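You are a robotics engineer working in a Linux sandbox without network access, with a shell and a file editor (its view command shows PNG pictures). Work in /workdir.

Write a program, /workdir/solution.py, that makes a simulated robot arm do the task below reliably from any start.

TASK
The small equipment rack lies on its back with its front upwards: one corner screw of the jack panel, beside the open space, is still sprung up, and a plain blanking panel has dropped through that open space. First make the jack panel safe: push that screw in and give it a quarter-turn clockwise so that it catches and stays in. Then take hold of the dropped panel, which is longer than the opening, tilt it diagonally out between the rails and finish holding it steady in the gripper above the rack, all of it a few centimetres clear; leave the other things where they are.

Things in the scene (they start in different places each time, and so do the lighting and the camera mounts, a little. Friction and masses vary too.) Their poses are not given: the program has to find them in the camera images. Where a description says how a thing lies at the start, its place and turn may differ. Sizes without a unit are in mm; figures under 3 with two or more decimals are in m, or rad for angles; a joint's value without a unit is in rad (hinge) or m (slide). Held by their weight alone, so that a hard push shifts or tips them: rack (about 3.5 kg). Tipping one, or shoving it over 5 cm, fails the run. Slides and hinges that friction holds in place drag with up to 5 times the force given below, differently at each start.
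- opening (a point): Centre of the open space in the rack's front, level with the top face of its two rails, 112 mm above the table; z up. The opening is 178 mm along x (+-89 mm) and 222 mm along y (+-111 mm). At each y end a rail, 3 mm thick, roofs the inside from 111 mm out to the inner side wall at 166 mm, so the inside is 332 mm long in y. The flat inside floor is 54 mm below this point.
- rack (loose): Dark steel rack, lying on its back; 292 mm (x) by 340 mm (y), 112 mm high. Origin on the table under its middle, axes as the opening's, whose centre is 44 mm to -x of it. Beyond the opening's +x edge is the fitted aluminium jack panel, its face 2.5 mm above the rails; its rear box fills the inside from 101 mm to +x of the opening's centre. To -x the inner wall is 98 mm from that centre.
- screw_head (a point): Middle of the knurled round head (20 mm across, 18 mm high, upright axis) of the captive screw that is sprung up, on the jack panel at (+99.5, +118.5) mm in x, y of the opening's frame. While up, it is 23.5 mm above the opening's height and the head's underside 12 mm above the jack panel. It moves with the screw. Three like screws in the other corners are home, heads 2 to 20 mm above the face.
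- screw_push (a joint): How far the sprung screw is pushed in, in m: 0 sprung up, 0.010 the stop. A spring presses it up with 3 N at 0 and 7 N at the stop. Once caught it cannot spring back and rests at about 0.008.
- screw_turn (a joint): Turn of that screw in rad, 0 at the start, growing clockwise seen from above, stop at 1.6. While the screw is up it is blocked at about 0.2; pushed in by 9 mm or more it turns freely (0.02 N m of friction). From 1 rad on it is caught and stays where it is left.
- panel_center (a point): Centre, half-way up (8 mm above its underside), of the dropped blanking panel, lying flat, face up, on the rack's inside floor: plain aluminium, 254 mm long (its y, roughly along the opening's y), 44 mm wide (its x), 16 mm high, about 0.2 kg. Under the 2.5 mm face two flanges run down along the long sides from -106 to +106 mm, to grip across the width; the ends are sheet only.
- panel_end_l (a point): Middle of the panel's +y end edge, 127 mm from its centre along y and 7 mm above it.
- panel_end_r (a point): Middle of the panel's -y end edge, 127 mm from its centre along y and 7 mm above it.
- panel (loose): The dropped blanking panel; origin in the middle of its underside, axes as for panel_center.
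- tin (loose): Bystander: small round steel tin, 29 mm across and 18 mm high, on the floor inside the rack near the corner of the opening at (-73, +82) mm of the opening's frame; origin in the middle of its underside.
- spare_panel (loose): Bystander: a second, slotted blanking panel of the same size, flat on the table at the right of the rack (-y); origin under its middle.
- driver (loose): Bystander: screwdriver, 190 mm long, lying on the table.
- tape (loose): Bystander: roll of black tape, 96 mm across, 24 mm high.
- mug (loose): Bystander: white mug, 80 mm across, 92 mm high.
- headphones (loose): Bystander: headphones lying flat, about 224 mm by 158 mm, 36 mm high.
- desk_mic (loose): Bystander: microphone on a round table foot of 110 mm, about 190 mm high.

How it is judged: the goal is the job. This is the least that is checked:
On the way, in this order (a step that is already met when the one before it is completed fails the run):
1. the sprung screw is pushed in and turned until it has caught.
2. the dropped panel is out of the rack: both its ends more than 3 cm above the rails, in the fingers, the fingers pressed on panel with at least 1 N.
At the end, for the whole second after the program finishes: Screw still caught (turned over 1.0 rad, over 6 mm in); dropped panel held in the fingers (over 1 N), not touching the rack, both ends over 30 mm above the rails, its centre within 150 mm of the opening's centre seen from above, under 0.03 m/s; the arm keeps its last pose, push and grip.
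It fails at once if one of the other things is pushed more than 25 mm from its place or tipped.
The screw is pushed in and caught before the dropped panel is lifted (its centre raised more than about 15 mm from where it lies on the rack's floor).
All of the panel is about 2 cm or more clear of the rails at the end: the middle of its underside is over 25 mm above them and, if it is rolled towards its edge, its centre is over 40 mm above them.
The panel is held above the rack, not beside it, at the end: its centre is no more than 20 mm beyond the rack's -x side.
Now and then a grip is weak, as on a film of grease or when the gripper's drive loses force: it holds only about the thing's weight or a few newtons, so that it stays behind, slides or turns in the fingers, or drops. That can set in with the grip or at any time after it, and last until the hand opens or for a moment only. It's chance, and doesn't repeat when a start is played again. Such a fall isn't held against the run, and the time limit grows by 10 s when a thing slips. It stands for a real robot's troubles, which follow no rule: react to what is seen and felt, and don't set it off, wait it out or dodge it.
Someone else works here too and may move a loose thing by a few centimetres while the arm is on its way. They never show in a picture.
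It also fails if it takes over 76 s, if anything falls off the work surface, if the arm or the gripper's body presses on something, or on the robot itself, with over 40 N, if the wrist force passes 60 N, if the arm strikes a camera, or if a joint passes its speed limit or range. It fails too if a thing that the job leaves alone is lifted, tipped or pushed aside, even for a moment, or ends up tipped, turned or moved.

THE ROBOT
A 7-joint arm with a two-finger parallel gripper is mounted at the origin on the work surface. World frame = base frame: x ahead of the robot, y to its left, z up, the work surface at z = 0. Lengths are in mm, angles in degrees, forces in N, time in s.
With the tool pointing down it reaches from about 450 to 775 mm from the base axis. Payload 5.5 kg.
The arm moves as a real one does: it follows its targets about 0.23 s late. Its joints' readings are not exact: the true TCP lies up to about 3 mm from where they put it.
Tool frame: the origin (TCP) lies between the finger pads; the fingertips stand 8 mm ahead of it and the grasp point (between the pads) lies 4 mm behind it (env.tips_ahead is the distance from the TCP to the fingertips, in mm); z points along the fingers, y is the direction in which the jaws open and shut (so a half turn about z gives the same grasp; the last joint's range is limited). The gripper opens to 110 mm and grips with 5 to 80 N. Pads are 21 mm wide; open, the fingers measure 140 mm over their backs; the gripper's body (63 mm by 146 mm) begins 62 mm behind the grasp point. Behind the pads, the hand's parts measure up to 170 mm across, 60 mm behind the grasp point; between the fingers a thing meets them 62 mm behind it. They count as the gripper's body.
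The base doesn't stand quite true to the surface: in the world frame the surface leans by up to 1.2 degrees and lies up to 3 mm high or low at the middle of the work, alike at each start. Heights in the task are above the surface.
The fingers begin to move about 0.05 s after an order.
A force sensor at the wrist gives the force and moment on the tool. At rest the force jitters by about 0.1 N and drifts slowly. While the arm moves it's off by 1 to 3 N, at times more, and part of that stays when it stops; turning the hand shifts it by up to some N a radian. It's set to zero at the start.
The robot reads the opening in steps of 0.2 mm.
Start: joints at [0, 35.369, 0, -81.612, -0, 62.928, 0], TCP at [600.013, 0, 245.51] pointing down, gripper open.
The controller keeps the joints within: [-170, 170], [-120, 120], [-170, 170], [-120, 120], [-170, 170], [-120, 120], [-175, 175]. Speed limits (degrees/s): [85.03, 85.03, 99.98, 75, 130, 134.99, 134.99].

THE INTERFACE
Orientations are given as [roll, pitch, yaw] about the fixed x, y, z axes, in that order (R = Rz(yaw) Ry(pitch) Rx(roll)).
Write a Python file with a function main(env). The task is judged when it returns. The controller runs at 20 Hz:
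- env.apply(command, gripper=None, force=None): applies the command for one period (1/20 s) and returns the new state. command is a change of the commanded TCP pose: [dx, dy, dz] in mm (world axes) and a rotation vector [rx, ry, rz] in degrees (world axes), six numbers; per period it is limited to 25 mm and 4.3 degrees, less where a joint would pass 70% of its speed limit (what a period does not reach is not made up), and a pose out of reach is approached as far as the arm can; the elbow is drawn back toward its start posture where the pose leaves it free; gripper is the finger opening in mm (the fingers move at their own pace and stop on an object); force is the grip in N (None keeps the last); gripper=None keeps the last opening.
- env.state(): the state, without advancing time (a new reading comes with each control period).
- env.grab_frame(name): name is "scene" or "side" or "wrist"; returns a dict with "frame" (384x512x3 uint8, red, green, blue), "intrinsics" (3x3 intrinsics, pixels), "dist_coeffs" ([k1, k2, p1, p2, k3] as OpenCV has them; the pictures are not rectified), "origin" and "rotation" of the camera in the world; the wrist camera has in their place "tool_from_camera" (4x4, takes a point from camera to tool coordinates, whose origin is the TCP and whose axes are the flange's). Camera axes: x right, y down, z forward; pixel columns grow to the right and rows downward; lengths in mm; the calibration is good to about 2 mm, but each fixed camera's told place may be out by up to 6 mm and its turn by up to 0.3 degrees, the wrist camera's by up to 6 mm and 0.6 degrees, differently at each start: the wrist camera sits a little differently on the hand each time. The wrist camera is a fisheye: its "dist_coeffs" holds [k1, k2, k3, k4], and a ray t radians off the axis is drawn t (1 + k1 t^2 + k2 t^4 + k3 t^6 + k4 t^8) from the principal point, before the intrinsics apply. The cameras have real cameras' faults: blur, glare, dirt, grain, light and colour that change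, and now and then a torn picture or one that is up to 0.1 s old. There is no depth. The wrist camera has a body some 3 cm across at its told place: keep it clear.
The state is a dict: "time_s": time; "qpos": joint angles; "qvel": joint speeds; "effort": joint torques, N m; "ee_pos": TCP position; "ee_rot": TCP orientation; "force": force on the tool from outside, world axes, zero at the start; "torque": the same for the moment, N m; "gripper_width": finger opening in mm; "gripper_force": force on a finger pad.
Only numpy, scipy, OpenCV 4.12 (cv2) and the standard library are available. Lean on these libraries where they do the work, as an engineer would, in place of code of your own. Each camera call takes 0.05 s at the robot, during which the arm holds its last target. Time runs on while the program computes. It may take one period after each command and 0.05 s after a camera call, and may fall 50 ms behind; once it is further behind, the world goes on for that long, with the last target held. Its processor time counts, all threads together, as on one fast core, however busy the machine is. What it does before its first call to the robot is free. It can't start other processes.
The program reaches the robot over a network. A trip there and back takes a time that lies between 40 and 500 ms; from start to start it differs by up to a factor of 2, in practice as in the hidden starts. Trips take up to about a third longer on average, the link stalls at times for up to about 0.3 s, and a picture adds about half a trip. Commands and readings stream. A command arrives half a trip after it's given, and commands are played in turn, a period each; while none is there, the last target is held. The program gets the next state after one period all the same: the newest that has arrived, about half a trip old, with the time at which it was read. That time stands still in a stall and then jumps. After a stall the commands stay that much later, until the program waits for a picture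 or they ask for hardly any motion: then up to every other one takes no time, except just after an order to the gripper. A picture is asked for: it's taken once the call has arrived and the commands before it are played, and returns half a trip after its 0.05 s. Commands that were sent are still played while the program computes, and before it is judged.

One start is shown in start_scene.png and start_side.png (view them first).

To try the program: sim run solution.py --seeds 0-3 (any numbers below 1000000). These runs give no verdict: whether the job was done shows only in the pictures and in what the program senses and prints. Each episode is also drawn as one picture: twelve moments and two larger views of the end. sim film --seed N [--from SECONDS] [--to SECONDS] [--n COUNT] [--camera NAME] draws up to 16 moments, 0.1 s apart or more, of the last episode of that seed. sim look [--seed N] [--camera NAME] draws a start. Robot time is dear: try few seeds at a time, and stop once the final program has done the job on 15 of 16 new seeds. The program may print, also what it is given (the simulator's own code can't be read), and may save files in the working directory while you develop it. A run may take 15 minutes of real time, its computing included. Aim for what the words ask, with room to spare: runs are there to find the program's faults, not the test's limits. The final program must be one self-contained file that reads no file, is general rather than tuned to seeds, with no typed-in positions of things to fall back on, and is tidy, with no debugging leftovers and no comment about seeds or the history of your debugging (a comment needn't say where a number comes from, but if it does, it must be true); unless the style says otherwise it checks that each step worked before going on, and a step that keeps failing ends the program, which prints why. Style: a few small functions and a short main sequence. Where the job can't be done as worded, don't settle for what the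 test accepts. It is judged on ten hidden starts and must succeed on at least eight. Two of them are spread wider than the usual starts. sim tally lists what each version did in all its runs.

View /workdir/start_scene.png

View /workdir/start_side.png

```bash
cd /workdir; ls -la; sim --help; sim run --help; sim look --help; sim film --help; nproc; python3 -c "import cv2,scipy,numpy;print(cv2.__version__,scipy.__version__,numpy.__version__)"
```

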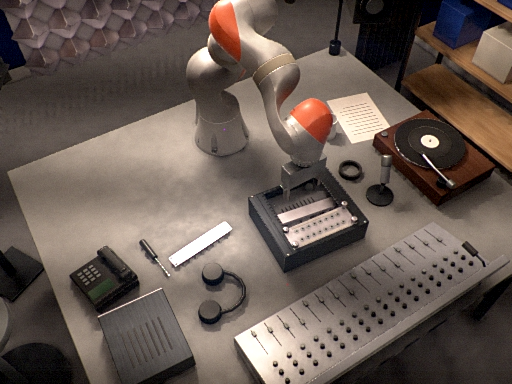

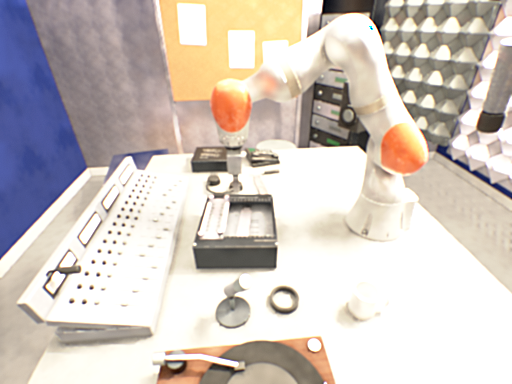

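```text
total 572
drwxr-xr-x  3 agent agent   4096 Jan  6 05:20 .
drwxr-xr-x 23 root  root    4096 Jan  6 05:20 ..
drwxr-xr-x  2 agent agent   4096 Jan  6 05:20 pics
-rw-r--r--  1 agent agent 348543 Jan  1  1970 start_scene.png
-rw-r--r--  1 agent agent 218599 Jan  1  1970 start_side.png
usage: sim [-h] {run,look,film,tally} ...

positional arguments:
  {run,look,film,tally}

options:
  -h, --help            show this help message and exit
usage: sim run [-h] [--seeds SEEDS] [--film] program

positional arguments:
  program

options:
  -h, --help     show this help message and exit
  --seeds SEEDS
  --film
usage: sim look [-h] [--seed SEED] [--camera CAMERA]

options:
  -h, --help       show this help message and exit
  --seed SEED
  --camera CAMERA
usage: sim film [-h] [--seed SEED] [--from START] [--to STOP] [--n N]
                [--camera CAMERA]

options:
  -h, --help       show this help message and exit
  --seed SEED
  --from START
  --to STOP
  --n N
  --camera CAMERA
4
4.12.0 1.16.1 2.3.5
```

```bash
cd /workdir; mkdir -p dev; cat > probe0.py <<'E'
import numpy as np, cv2, pickle, os, time
def main(env):
    s=env.state(); print(s); print(env.tips_ahead, [a for a in dir(env) if not a.startswith('_')])
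    tag=str(int(time.time()*1000)%100000000)
    out={}
    for n in ['scene','side','wrist']:
        f=env.grab_frame(n); out[n]=f
        print(n,{k:v for k,v in f.items() if k!='frame'}, env.state()['time_s'])
        cv2.imwrite(f'dev/p0_{n}.png',cv2.resize(f['frame'][...,::-1],None,fx=2,fy=2,interpolation=cv2.INTER_CUBIC))
    for i in range(30):
        s=env.apply([0,0,3 if i<15 else 0,0,0,0]); print(round(s['time_s'],3),np.round(s['ee_pos'],2),np.round(s['force'],2))
E
sim run probe0.py --seeds 0; ls pics dev
```

```text
seed 0: ran (3.5 s)
  peaks (forces smoothed over 0.04 s; joint_speed as a share of its limit): {'wrist_N': 0.55, 'joint_speed': 0.05}
  printed:
    {'time_s': 0.0, 'qpos': array([-1.34956051e-03,  3.53679381e+01,  2.60327133e-03, -8.16115672e+01,
           -3.87824787e-06,  6.29244194e+01,  2.55940996e-03]), 'qvel': array([-0.2176517 , -0.08915359, -0.1835463 ,  0.01035897,  0.10746579,
            0.37422952,  0.03923735]), 'effort': array([ 5.87779848e-01, -5.99530958e+01, -2.27023498e-01,  2.47268446e+01,
           -6.20453164e-01,  2.63664314e-04,  1.24912934e-02]), 'ee_pos': array([6.00035989e+02, 1.10923745e-02, 2.45521451e+02]), 'ee_rot': array([1.79998492e+02, 9.60752547e-02, 1.79998213e+02]), 'force': array([0., 0., 0.]), 'torque': array([-0.00146493, -0.00094757, -0.00220349]), 'gripper_force': 0.0, 'gripper_width': 110.432}
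    8.0 ['Unreachable', 'apply', 'grab_frame', 'state', 'tips_ahead']
    scene {'intrinsics': array([[487.04      ,   0.        , 261.47333333],
           [  0.        , 487.04      , 204.72666667],
           [  0.        ,   0.        ,   1.        ]]), 'dist_coeffs': array([-0.0193,  0.    ,  0.    ,  0.    ,  0.    ]), 'origin': array([1400.79156442, -647.14703462, 1538.90458034]), 'rotation': array([-142.85657359,    0.368025  ,   57.68043216])} 0.15
    side {'intrinsics': array([[266.97142857,   0.        , 258.7       ],
           [  0.        , 266.97142857, 196.52857143],
           [  0.        ,   0.        ,   1.        ]]), 'dist_coeffs': array([-0.0309,  0.    ,  0.    ,  0.    ,  0.    ]), 'origin': array([578.58791563, 867.69538723, 721.02618394]), 'rotation': array([-122.90210351,   -1.03954713,  175.43354135])} 0.375
    wrist {'intrinsics': array([[240.1632,   0.    , 248.4184],
           [  0.    , 240.3296, 201.7048],
           [  0.    ,   0.    ,   1.    ]]), 'dist_coeffs': array([-0.02291,  0.00038, -0.00085, -0.00023]), 'tool_from_camera': array([[-1.19762193e-03,  9.66232411e-01,  2.57669348e-01,
            -6.75632447e+01],
           [-9.99999274e-01, -1.12195064e-03, -4.40704271e-04,
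            -4.81685408e+00],
           [-1.36730461e-04, -2.57669688e-01,  9.66233053e-01,
            -1.28527581e+02],
           [ 0.00000000e+00,  0.00000000e+00,  0.00000000e+00,
             1.00000000e+00]])} 0.5667
    0.617 [ 6.0001e+02 -3.0000e-02  2.4551e+02] [ 0.03 -0.04  0.07]
    0.675 [6.0001e+02 2.0000e-02 2.4550e+02] [-0.01  0.04  0.06]
    0.717 [6.000e+02 2.000e-02 2.455e+02] [-0.    0.02  0.  ]
    0.767 [5.9999e+02 2.0000e-02 2.4568e+02] [-0.27 -0.08 -0.39]
    0.817 [ 5.9999e+02 -2.0000e-02  2.4629e+02] [-0.45 -0.07 -0.45]
    0.883 [ 5.9999e+02 -1.0000e-02  2.4779e+02] [-0.22 -0.17 -0.24]
    0.925 [ 5.9999e+02 -2.0000e-02  2.4887e+02] [-0.05 -0.11 -0.75]
    0.975 [599.98   0.   250.45] [-0.4 -0.1 -0.7]
    1.025 [ 5.9999e+02 -2.0000e-02  2.5247e+02] [ 0.74  0.38 -0.51]
    1.075 [ 6.0004e+02 -1.0000e-02  2.5475e+02] [-0.09  0.48 -0.26]
    1.117 [6.0001e+02 3.0000e-02 2.5676e+02] [-0.34  0.36 -0.39]
    1.175 [600.02   0.   259.88] [ 0.02 -0.3  -0.23]
    1.225 [6.0004e+02 1.0000e-02 2.6264e+02] [ 0.24  0.13 -0.25]
    1.275 [ 6.0005e+02 -2.0000e-02  2.6549e+02] [-0.28 -0.04 -0.12]
    1.317 [6.0006e+02 1.0000e-02 2.6789e+02] [-0.7   0.05 -0.46]
    1.375 [ 6.0005e+02 -1.0000e-02  2.7130e+02] [-0.11  0.66 -0.66]
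    1.408 [6.0007e+02 4.0000e-02 2.7328e+02] [-0.11  0.67 -0.53]
    1.458 [6.0006e+02 2.0000e-02 2.7627e+02] [ 0.   -0.04 -0.56]
    1.525 [6.0006e+02 3.0000e-02 2.8020e+02] [-0.38  0.4   0.15]
    1.567 [ 6.0008e+02 -1.0000e-02  2.8259e+02] [-0.4   0.08  0.4 ]
    1.633 [600.1  -0.  285.6] [0.09 0.07 0.84]
    1.675 [6.0011e+02 3.0000e-02 2.8694e+02] [-0.07 -0.    0.24]
    1.725 [ 6.0007e+02 -2.0000e-02  2.8808e+02] [ 0.09  0.37 -0.02]
    1.775 [ 6.0006e+02 -4.0000e-02  2.8885e+02] [-0.06  0.48 -0.1 ]
    1.817 [ 6.0006e+02 -1.0000e-02  2.8934e+02] [ 0.02  0.11 -0.25]
    1.875 [ 6.0005e+02 -1.0000e-02  2.8982e+02] [ 0.01  0.11 -0.09]
    1.925 [ 6.0003e+02 -1.0000e-02  2.9003e+02] [ 0.32  0.19 -0.24]
    1.958 [6.0003e+02 1.0000e-02 2.9017e+02] [ 0.18  0.   -0.24]
    2.033 [6.0002e+02 1.0000e-02 2.9030e+02] [ 0.21  0.24 -0.23]
    2.075 [ 6.0003e+02 -2.0000e-02  2.9038e+02] [ 0.14  0.14 -0.36]
seed 0 drawn, picture: /workdir/pics/film_1_0.png
1 run
dev:
p0_scene.png
p0_side.png
p0_wrist.png

pics:
film_1_0.png
```

View /workdir/dev/p0_wrist.png

View /workdir/dev/p0_scene.png

View /workdir/pics/film_1_0.png

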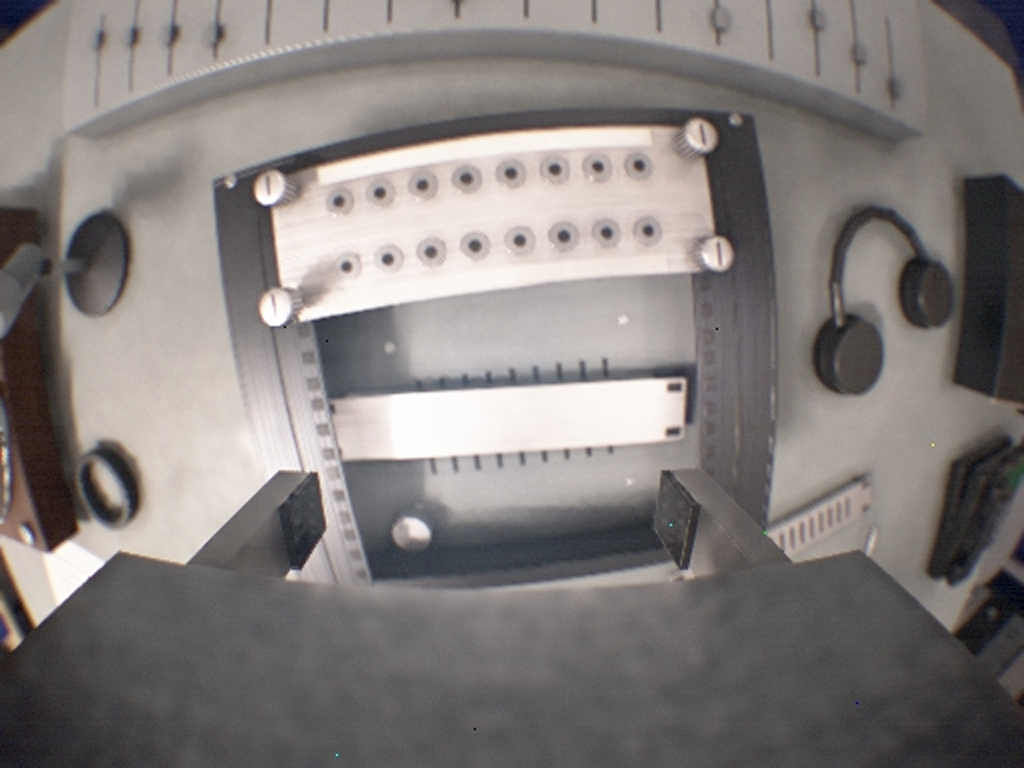

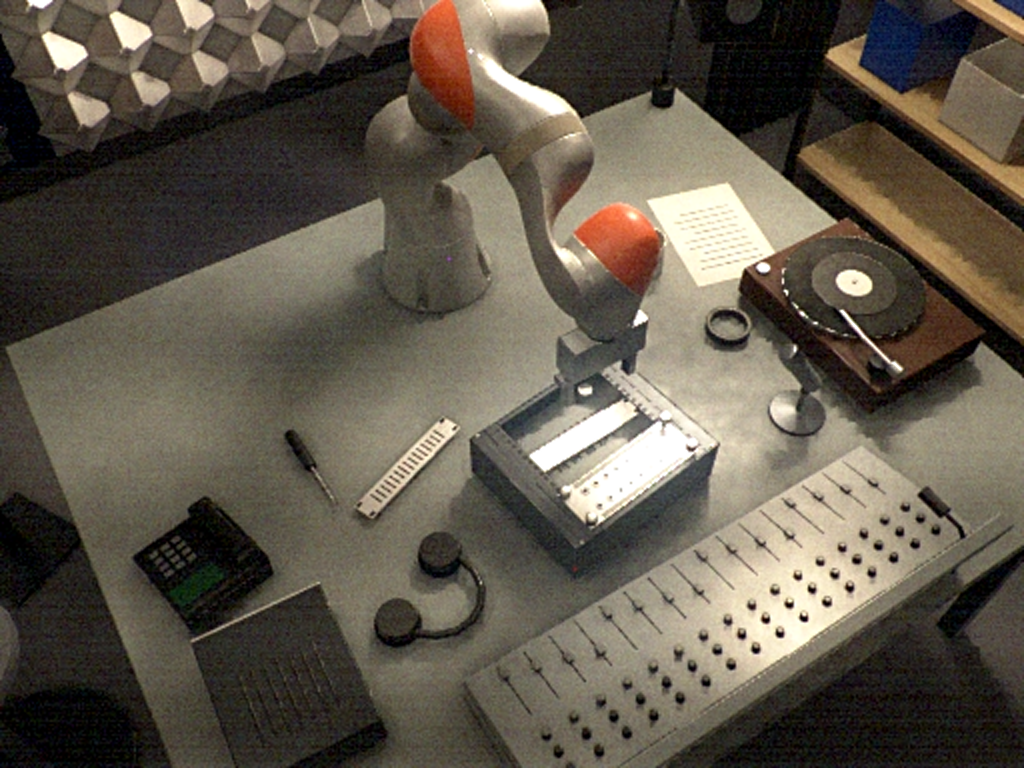

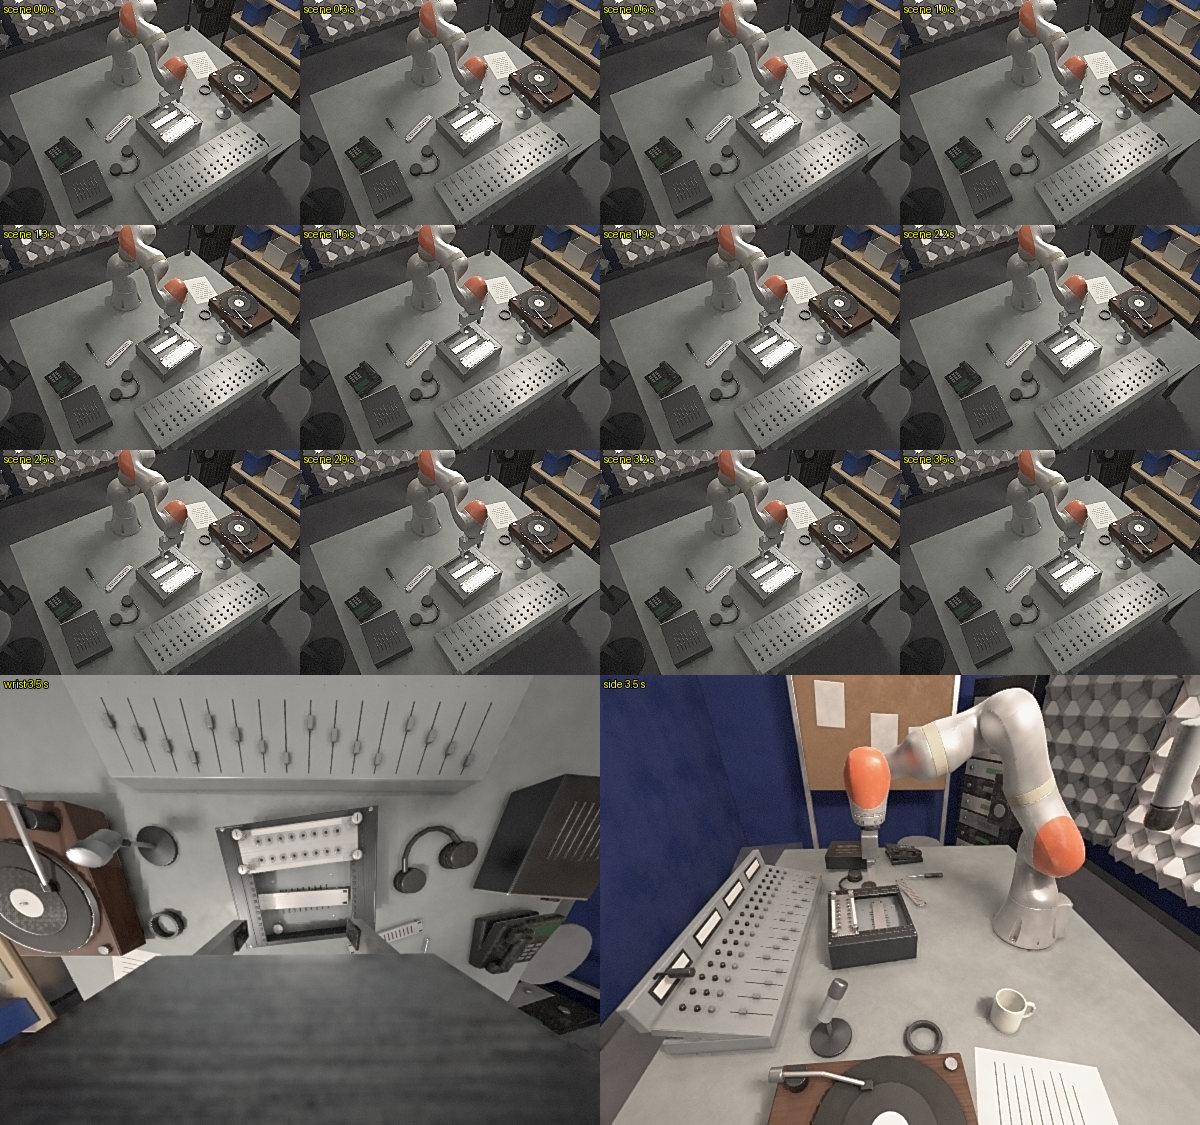

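```bash
cd /workdir; for s in 1 2 3 4 5 6 7 8 9 10 11 12; do sim look --seed $s --camera wrist; done; ls pics; python3 -c "
import cv2,glob
for f in glob.glob('pics/*'): print(f,cv2.imread(f).shape)"
```

```text
picture: /workdir/pics/look_1.png
picture: /workdir/pics/look_2.png
picture: /workdir/pics/look_3.png
picture: /workdir/pics/look_4.png
picture: /workdir/pics/look_5.png
picture: /workdir/pics/look_6.png
picture: /workdir/pics/look_7.png
picture: /workdir/pics/look_8.png
picture: /workdir/pics/look_9.png
picture: /workdir/pics/look_10.png
picture: /workdir/pics/look_11.png
picture: /workdir/pics/look_12.png
film_1_0.png
look_1.png
look_10.png
look_11.png
look_12.png
look_2.png
look_3.png
look_4.png
look_5.png
look_6.png
look_7.png
look_8.png
look_9.png
pics/look_12.png (384, 512, 3)
pics/film_1_0.png (1125, 1200, 3)
pics/look_5.png (384, 512, 3)
pics/look_10.png (384, 512, 3)
pics/look_8.png (384, 512, 3)
pics/look_9.png (384, 512, 3)
pics/look_4.png (384, 512, 3)
pics/look_3.png (384, 512, 3)
pics/look_6.png (384, 512, 3)
pics/look_7.png (384, 512, 3)
pics/look_11.png (384, 512, 3)
pics/look_1.png (384, 512, 3)
pics/look_2.png (384, 512, 3)
```

```bash
cd /workdir; python3 -c "
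import cv2,numpy as np
im=[cv2.imread(f'pics/look_{i}.png') for i in range(1,13)]
cv2.imwrite('dev/m.png',np.vstack([np.hstack(im[i*3:i*3+3]) for i in range(4)]))"
```

View /workdir/dev/m.png

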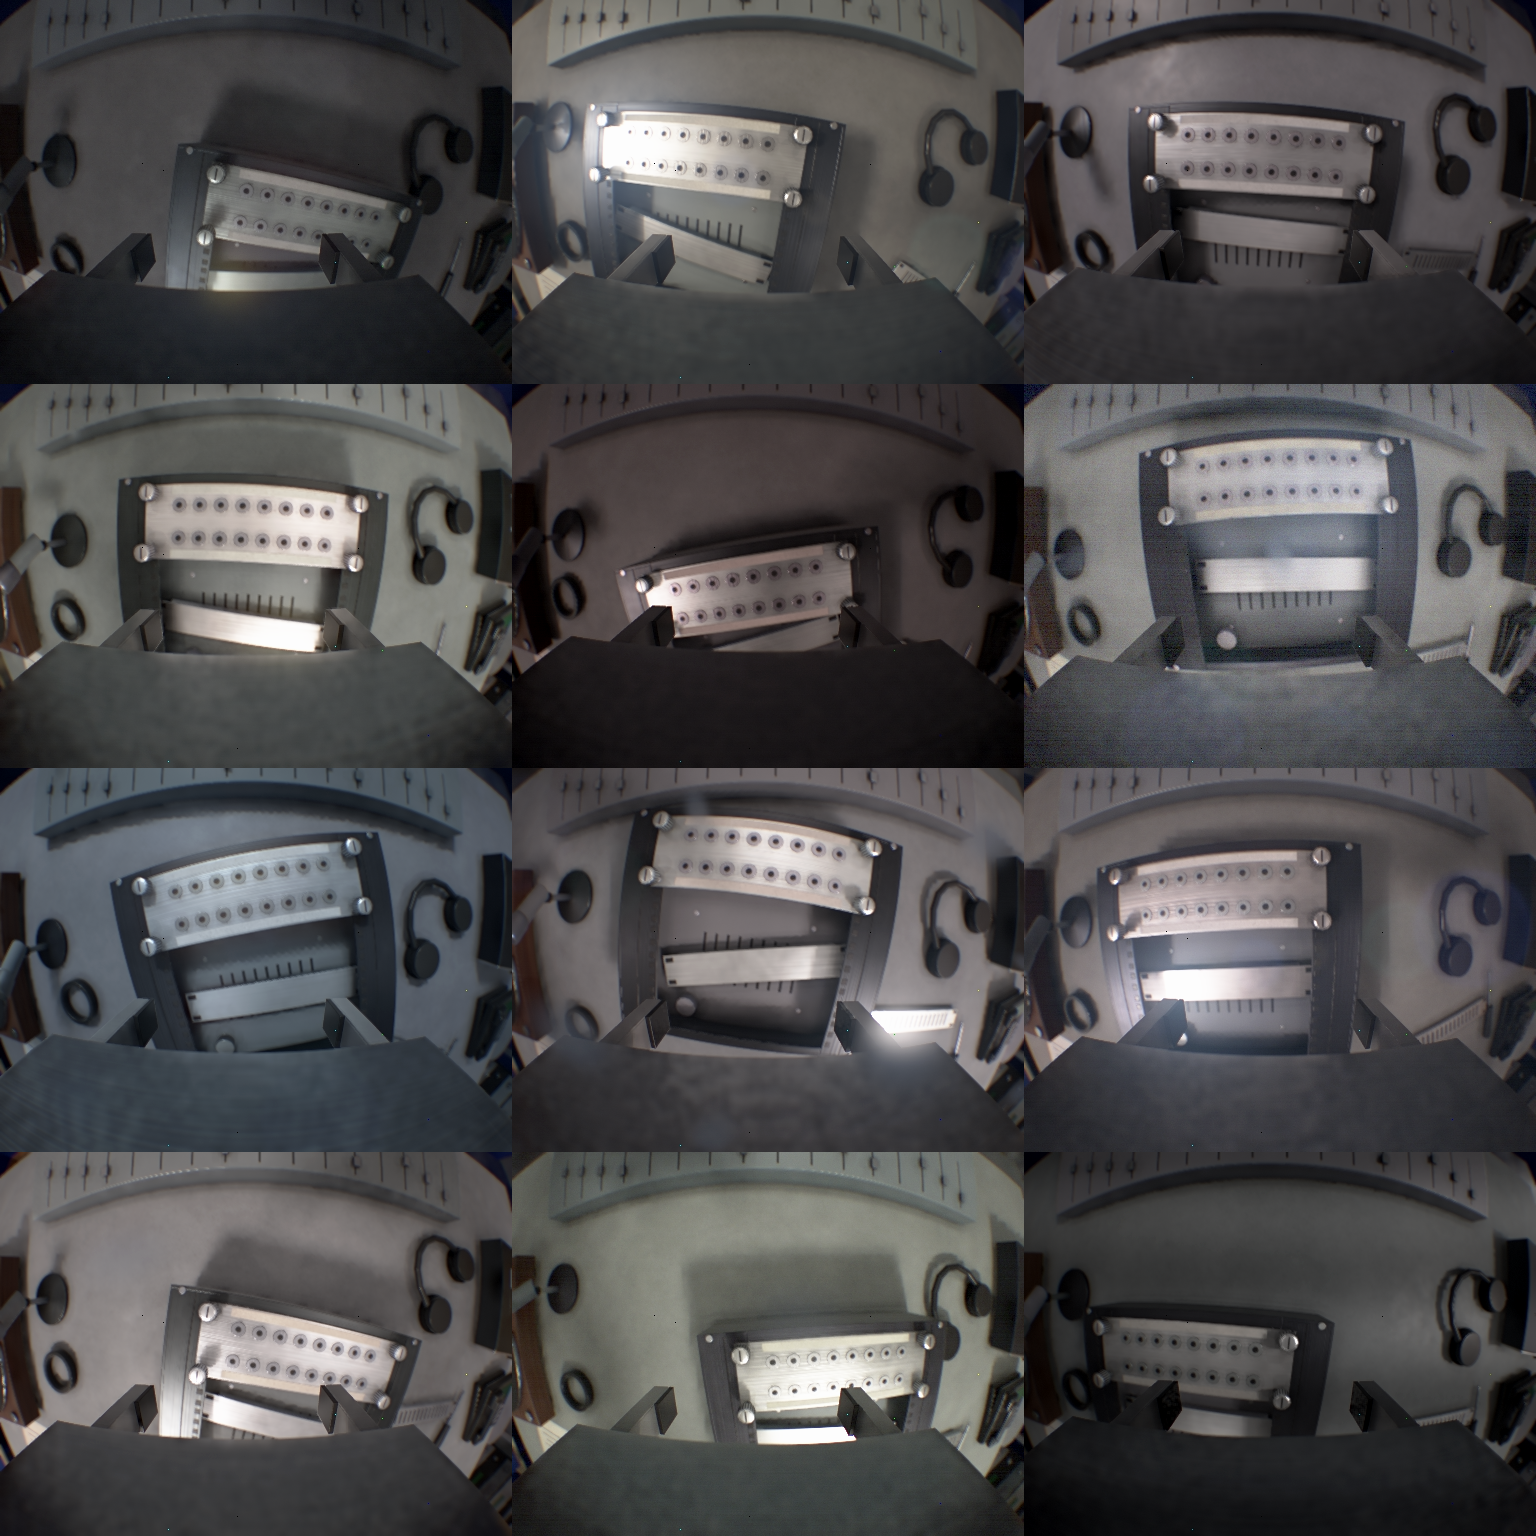

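```bash
cd /workdir; cat > probe1.py <<'E'
import numpy as np, cv2, pickle, os, time
from scipy.spatial.transform import Rotation as Rot
def main(env):
    s=env.state()
    pos=np.array([600.013,0,245.51]); R0=Rot.from_euler('xyz',[180,0,180],degrees=True); R=R0
    views=[]
    def go(p,yaw,tx=0,ty=0,g=None):
        nonlocal pos,R
        Rt=Rot.from_euler('zxy',[yaw,tx,ty],degrees=True)*R0
        d=np.array(p)-pos; r=(Rt*R.inv()).as_rotvec(degrees=True)
        n=int(max(np.linalg.norm(d)/9,np.linalg.norm(r)/2.8,4))
        u=np.diff(0.5-0.5*np.cos(np.linspace(0,np.pi,n+1)))*0.5+0.5/n
        for k in u: env.apply(np.r_[d*k,r*k],gripper=g)
        pos=np.array(p,float);R=Rt
        for i in range(12): s=env.apply(np.zeros(6))
        f=env.grab_frame('wrist'); s=env.state(); views.append((f,s))
        Rm=Rot.from_euler('xyz',s['ee_rot'],degrees=True)
        print(round(s['time_s'],2),np.round(s['ee_pos']-pos,2),np.round((Rm*R.inv()).as_rotvec(degrees=True),2),np.round(s['force'],2),np.round(s['torque'],3),np.round(s['qpos']),s['gripper_width'])
    go([550,0,245],0)
    go([620,60,200],0)
    go([660,60,200],-45)
    go([680,60,200],-90)
    go([600,40,200],-90,g=70)
    go([600,40,220],-90,tx=-20)
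    go([600,-20,220],-90,tx=20)
    go([600,0,220],0,ty=20,g=0)
    go([680,-50,200],90,g=110)
    n=len([x for x in os.listdir('dev') if x.startswith('v_')])
    pickle.dump(views,open(f'dev/v_{int(abs(views[0][0]["tool_from_camera"][0,3])*1000)}.pkl','wb'))
E
sim run probe1.py --seeds 0-2; ls dev
```

```text
seed 0: ran (15.78 s)
  peaks (forces smoothed over 0.04 s; joint_speed as a share of its limit): {'wrist_N': 2.09, 'joint_speed': 0.65}
  printed:
    1.03 [0.15 0.01 0.02] [ 0.   -0.09 -0.  ] [0.16 0.17 0.07] [ 0.003 -0.005  0.002] [ -0.  29.  -0. -91.   0.  59.   0.] 110.432
    2.4 [-0.13 -0.07  0.06] [-0.   -0.09  0.  ] [-0.2   0.18 -0.24] [ 0.012  0.004 -0.007] [  5.  41.   0. -79.  -0.  60.   6.] 110.432
    3.99 [-0.03 -0.03  0.02] [-0.07 -0.07  0.05] [ 0.68 -0.31 -0.07] [-0.008 -0.022  0.005] [  9.  46.  -7. -70.   6.  64.  47.] 110.432
    5.61 [-0.06 -0.03 -0.04] [-0.09  0.01  0.06] [ 0.96 -1.37  0.04] [-0.046 -0.034  0.015] [ 11.  49. -11. -65.   9.  67.  90.] 110.432
    6.91 [0.17 0.03 0.01] [-0.09  0.   -0.  ] [ 0.86 -1.19 -0.13] [-0.039 -0.036  0.009] [  9.  39.  -8. -83.   6.  58.  90.] 69.888
    8.07 [ 0.01 -0.02 -0.08] [-0.04  0.01 -0.  ] [ 1.18 -1.22 -0.02] [ 0.467 -0.037  0.018] [ 22.  41. -15. -80. -11.  64. 106.] 69.888
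    9.58 [-0.06  1.67 -0.21] [-1.24  0.05  0.01] [ 1.05 -1.37 -0.12] [-0.525 -0.039  0.001] [-13.  39.   4. -81.  18.  64.  72.] 69.888
    12.0 [-0.07  1.63 -0.18] [-0.05 -1.19 -0.02] [ 0.07 -0.02 -0.14] [ 0.015 -0.48   0.003] [ -5.  50.  11. -63.  -7.  87.   5.] 0.448
    14.43 [-0.13  1.65 -0.2 ] [ 1.18 -0.04 -0.04] [-1.65 -0.99 -0.14] [-0.057  0.053 -0.011] [-13.  50.  16. -65. -12.  67. -88.] 109.984
seed 1: ran (15.42 s)
  peaks (forces smoothed over 0.04 s; joint_speed as a share of its limit): {'wrist_N': 1.88, 'joint_speed': 0.66}
  printed:
    0.98 [ 0.21 -0.02  0.03] [-0.   -0.09  0.  ] [ 0.01  0.22 -0.06] [ 0.002  0.001 -0.001] [ -0.  29.  -0. -91.  -0.  59.  -0.] 110.432
    2.31 [-0.17 -0.12  0.08] [ 0.   -0.09  0.  ] [0.11 0.13 0.02] [-0.002 -0.001  0.003] [  5.  41.   0. -79.  -0.  60.   6.] 110.432
    3.9 [-0.04  0.    0.01] [-0.06 -0.07  0.05] [-0.75  0.12 -0.16] [ 0.002 -0.002  0.007] [  9.  46.  -7. -70.   6.  64.  47.] 110.432
    5.48 [-0.04 -0.01 -0.03] [-0.09  0.    0.05] [-1.25  0.49  0.08] [0.008 0.005 0.029] [ 11.  49. -11. -65.   9.  67.  90.] 110.432
    6.71 [ 0.2   0.03 -0.03] [-0.09  0.    0.  ] [-1.15  0.2   0.2 ] [0.002 0.003 0.012] [  9.  39.  -8. -83.   6.  58.  90.] 69.888
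    7.84 [-0.    0.   -0.11] [-0.03  0.01 -0.  ] [-1.2   0.69  0.22] [0.513 0.009 0.019] [ 22.  41. -15. -80. -11.  64. 106.] 69.888
    9.32 [-0.08  1.69 -0.23] [-1.24  0.05  0.01] [-1.18  0.17 -0.29] [-0.482 -0.01   0.023] [-13.  39.   4. -81.  18.  64.  72.] 69.888
    11.7 [-0.09  1.6  -0.19] [-0.05 -1.18 -0.03] [ 0.28 -0.17 -0.2 ] [-0.    -0.479  0.004] [ -5.  50.  11. -63.  -7.  87.   5.] 0.448
    14.08 [-0.14  1.68 -0.2 ] [ 1.18 -0.03 -0.04] [ 0.25  1.48 -0.03] [-0.022 -0.006 -0.005] [-13.  50.  16. -65. -12.  67. -88.] 109.984
seed 2: ran (16.52 s)
  peaks (forces smoothed over 0.04 s; joint_speed as a share of its limit): {'wrist_N': 1.95, 'joint_speed': 0.66}
  printed:
    1.07 [ 0.36  0.03 -0.01] [ 0.   -0.09  0.  ] [ 0.07 -0.25  0.2 ] [ 0.009  0.001 -0.004] [  0.  29.   0. -91.   0.  59.  -0.] 110.432
    2.51 [-0.09 -0.09  0.07] [ 0.   -0.09 -0.  ] [-0.08 -0.07  0.12] [ 0.001 -0.003  0.   ] [  5.  41.   0. -79.  -0.  60.   6.] 110.432
    4.2 [-0.04 -0.   -0.01] [-0.06 -0.06  0.03] [-0.27 -0.29  0.14] [ 0.009 -0.005  0.001] [  9.  46.  -7. -70.   5.  64.  47.] 110.432
    5.99 [-0.02 -0.01  0.01] [-0.09  0.    0.04] [-0.55 -0.24  0.18] [ 0.001 -0.008 -0.001] [ 11.  49. -11. -65.   9.  67.  90.] 110.432
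    7.31 [ 0.14  0.03 -0.  ] [-0.09  0.   -0.  ] [-0.46 -0.17  0.15] [-0.003 -0.003 -0.006] [  9.  39.  -8. -83.   6.  58.  90.] 69.888
    8.53 [ 0.03 -0.01 -0.06] [-0.04  0.    0.  ] [-0.33 -0.08  0.07] [ 0.512 -0.005 -0.004] [ 22.  41. -15. -80. -11.  64. 106.] 69.888
    10.17 [-0.08  1.66 -0.2 ] [-1.21  0.05  0.01] [-0.45 -0.19 -0.21] [-0.474 -0.    -0.005] [-13.  39.   4. -81.  18.  64.  72.] 69.888
    12.66 [-0.11  1.67 -0.2 ] [-0.04 -1.18 -0.02] [ 0.1  -0.26 -0.05] [ 0.008 -0.477  0.004] [ -5.  50.  11. -63.  -7.  87.   5.] 0.448
    15.16 [-0.11  1.65 -0.18] [ 1.18 -0.04 -0.03] [-0.37  0.55  0.05] [-0.032 -0.007 -0.002] [-13.  50.  16. -65. -12.  67. -88.] 109.984
seed 0 drawn, picture: /workdir/pics/film_4_0.png
seed 1 drawn, picture: /workdir/pics/film_4_1.png
seed 2 drawn, picture: /workdir/pics/film_4_2.png
3 run
m.png
p0_scene.png
p0_side.png
p0_wrist.png
v_67561.pkl
v_67563.pkl
```

```bash
cd /workdir; python3 -c "
import cv2,numpy as np,pickle
for n in ['67561','67563']:
  v=pickle.load(open(f'dev/v_{n}.pkl','rb'))
  print(v[0][0]['tool_from_camera'],v[0][0]['intrinsics'],v[0][0]['dist_coeffs'])
  im=[f['frame'][...,::-1] for f,s in v]
  cv2.imwrite(f'dev/m{n}.png',np.vstack([np.hstack(im[i*3:i*3+3]) for i in range(3)]))"
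```

View /workdir/dev/m67561.png

View /workdir/dev/m67563.png

```text
[[-1.19762193e-03  9.66232411e-01  2.57669348e-01 -6.75615594e+01]
 [-9.99999274e-01 -1.12195064e-03 -4.40704271e-04 -4.78740781e+00]
 [-1.36730461e-04 -2.57669688e-01  9.66233053e-01 -1.28521629e+02]
 [ 0.00000000e+00  0.00000000e+00  0.00000000e+00  1.00000000e+00]] [[240.1632   0.     248.4184]
 [  0.     240.3296 201.7048]
 [  0.       0.       1.    ]] [-0.02291  0.00038 -0.00085 -0.00023]
[[-1.19762193e-03  9.66232411e-01  2.57669348e-01 -6.75632447e+01]
 [-9.99999274e-01 -1.12195064e-03 -4.40704271e-04 -4.81685408e+00]
 [-1.36730461e-04 -2.57669688e-01  9.66233053e-01 -1.28527581e+02]
 [ 0.00000000e+00  0.00000000e+00  0.00000000e+00  1.00000000e+00]] [[240.1632   0.     248.4184]
 [  0.     240.3296 201.7048]
 [  0.       0.       1.    ]] [-0.02291  0.00038 -0.00085 -0.00023]
```

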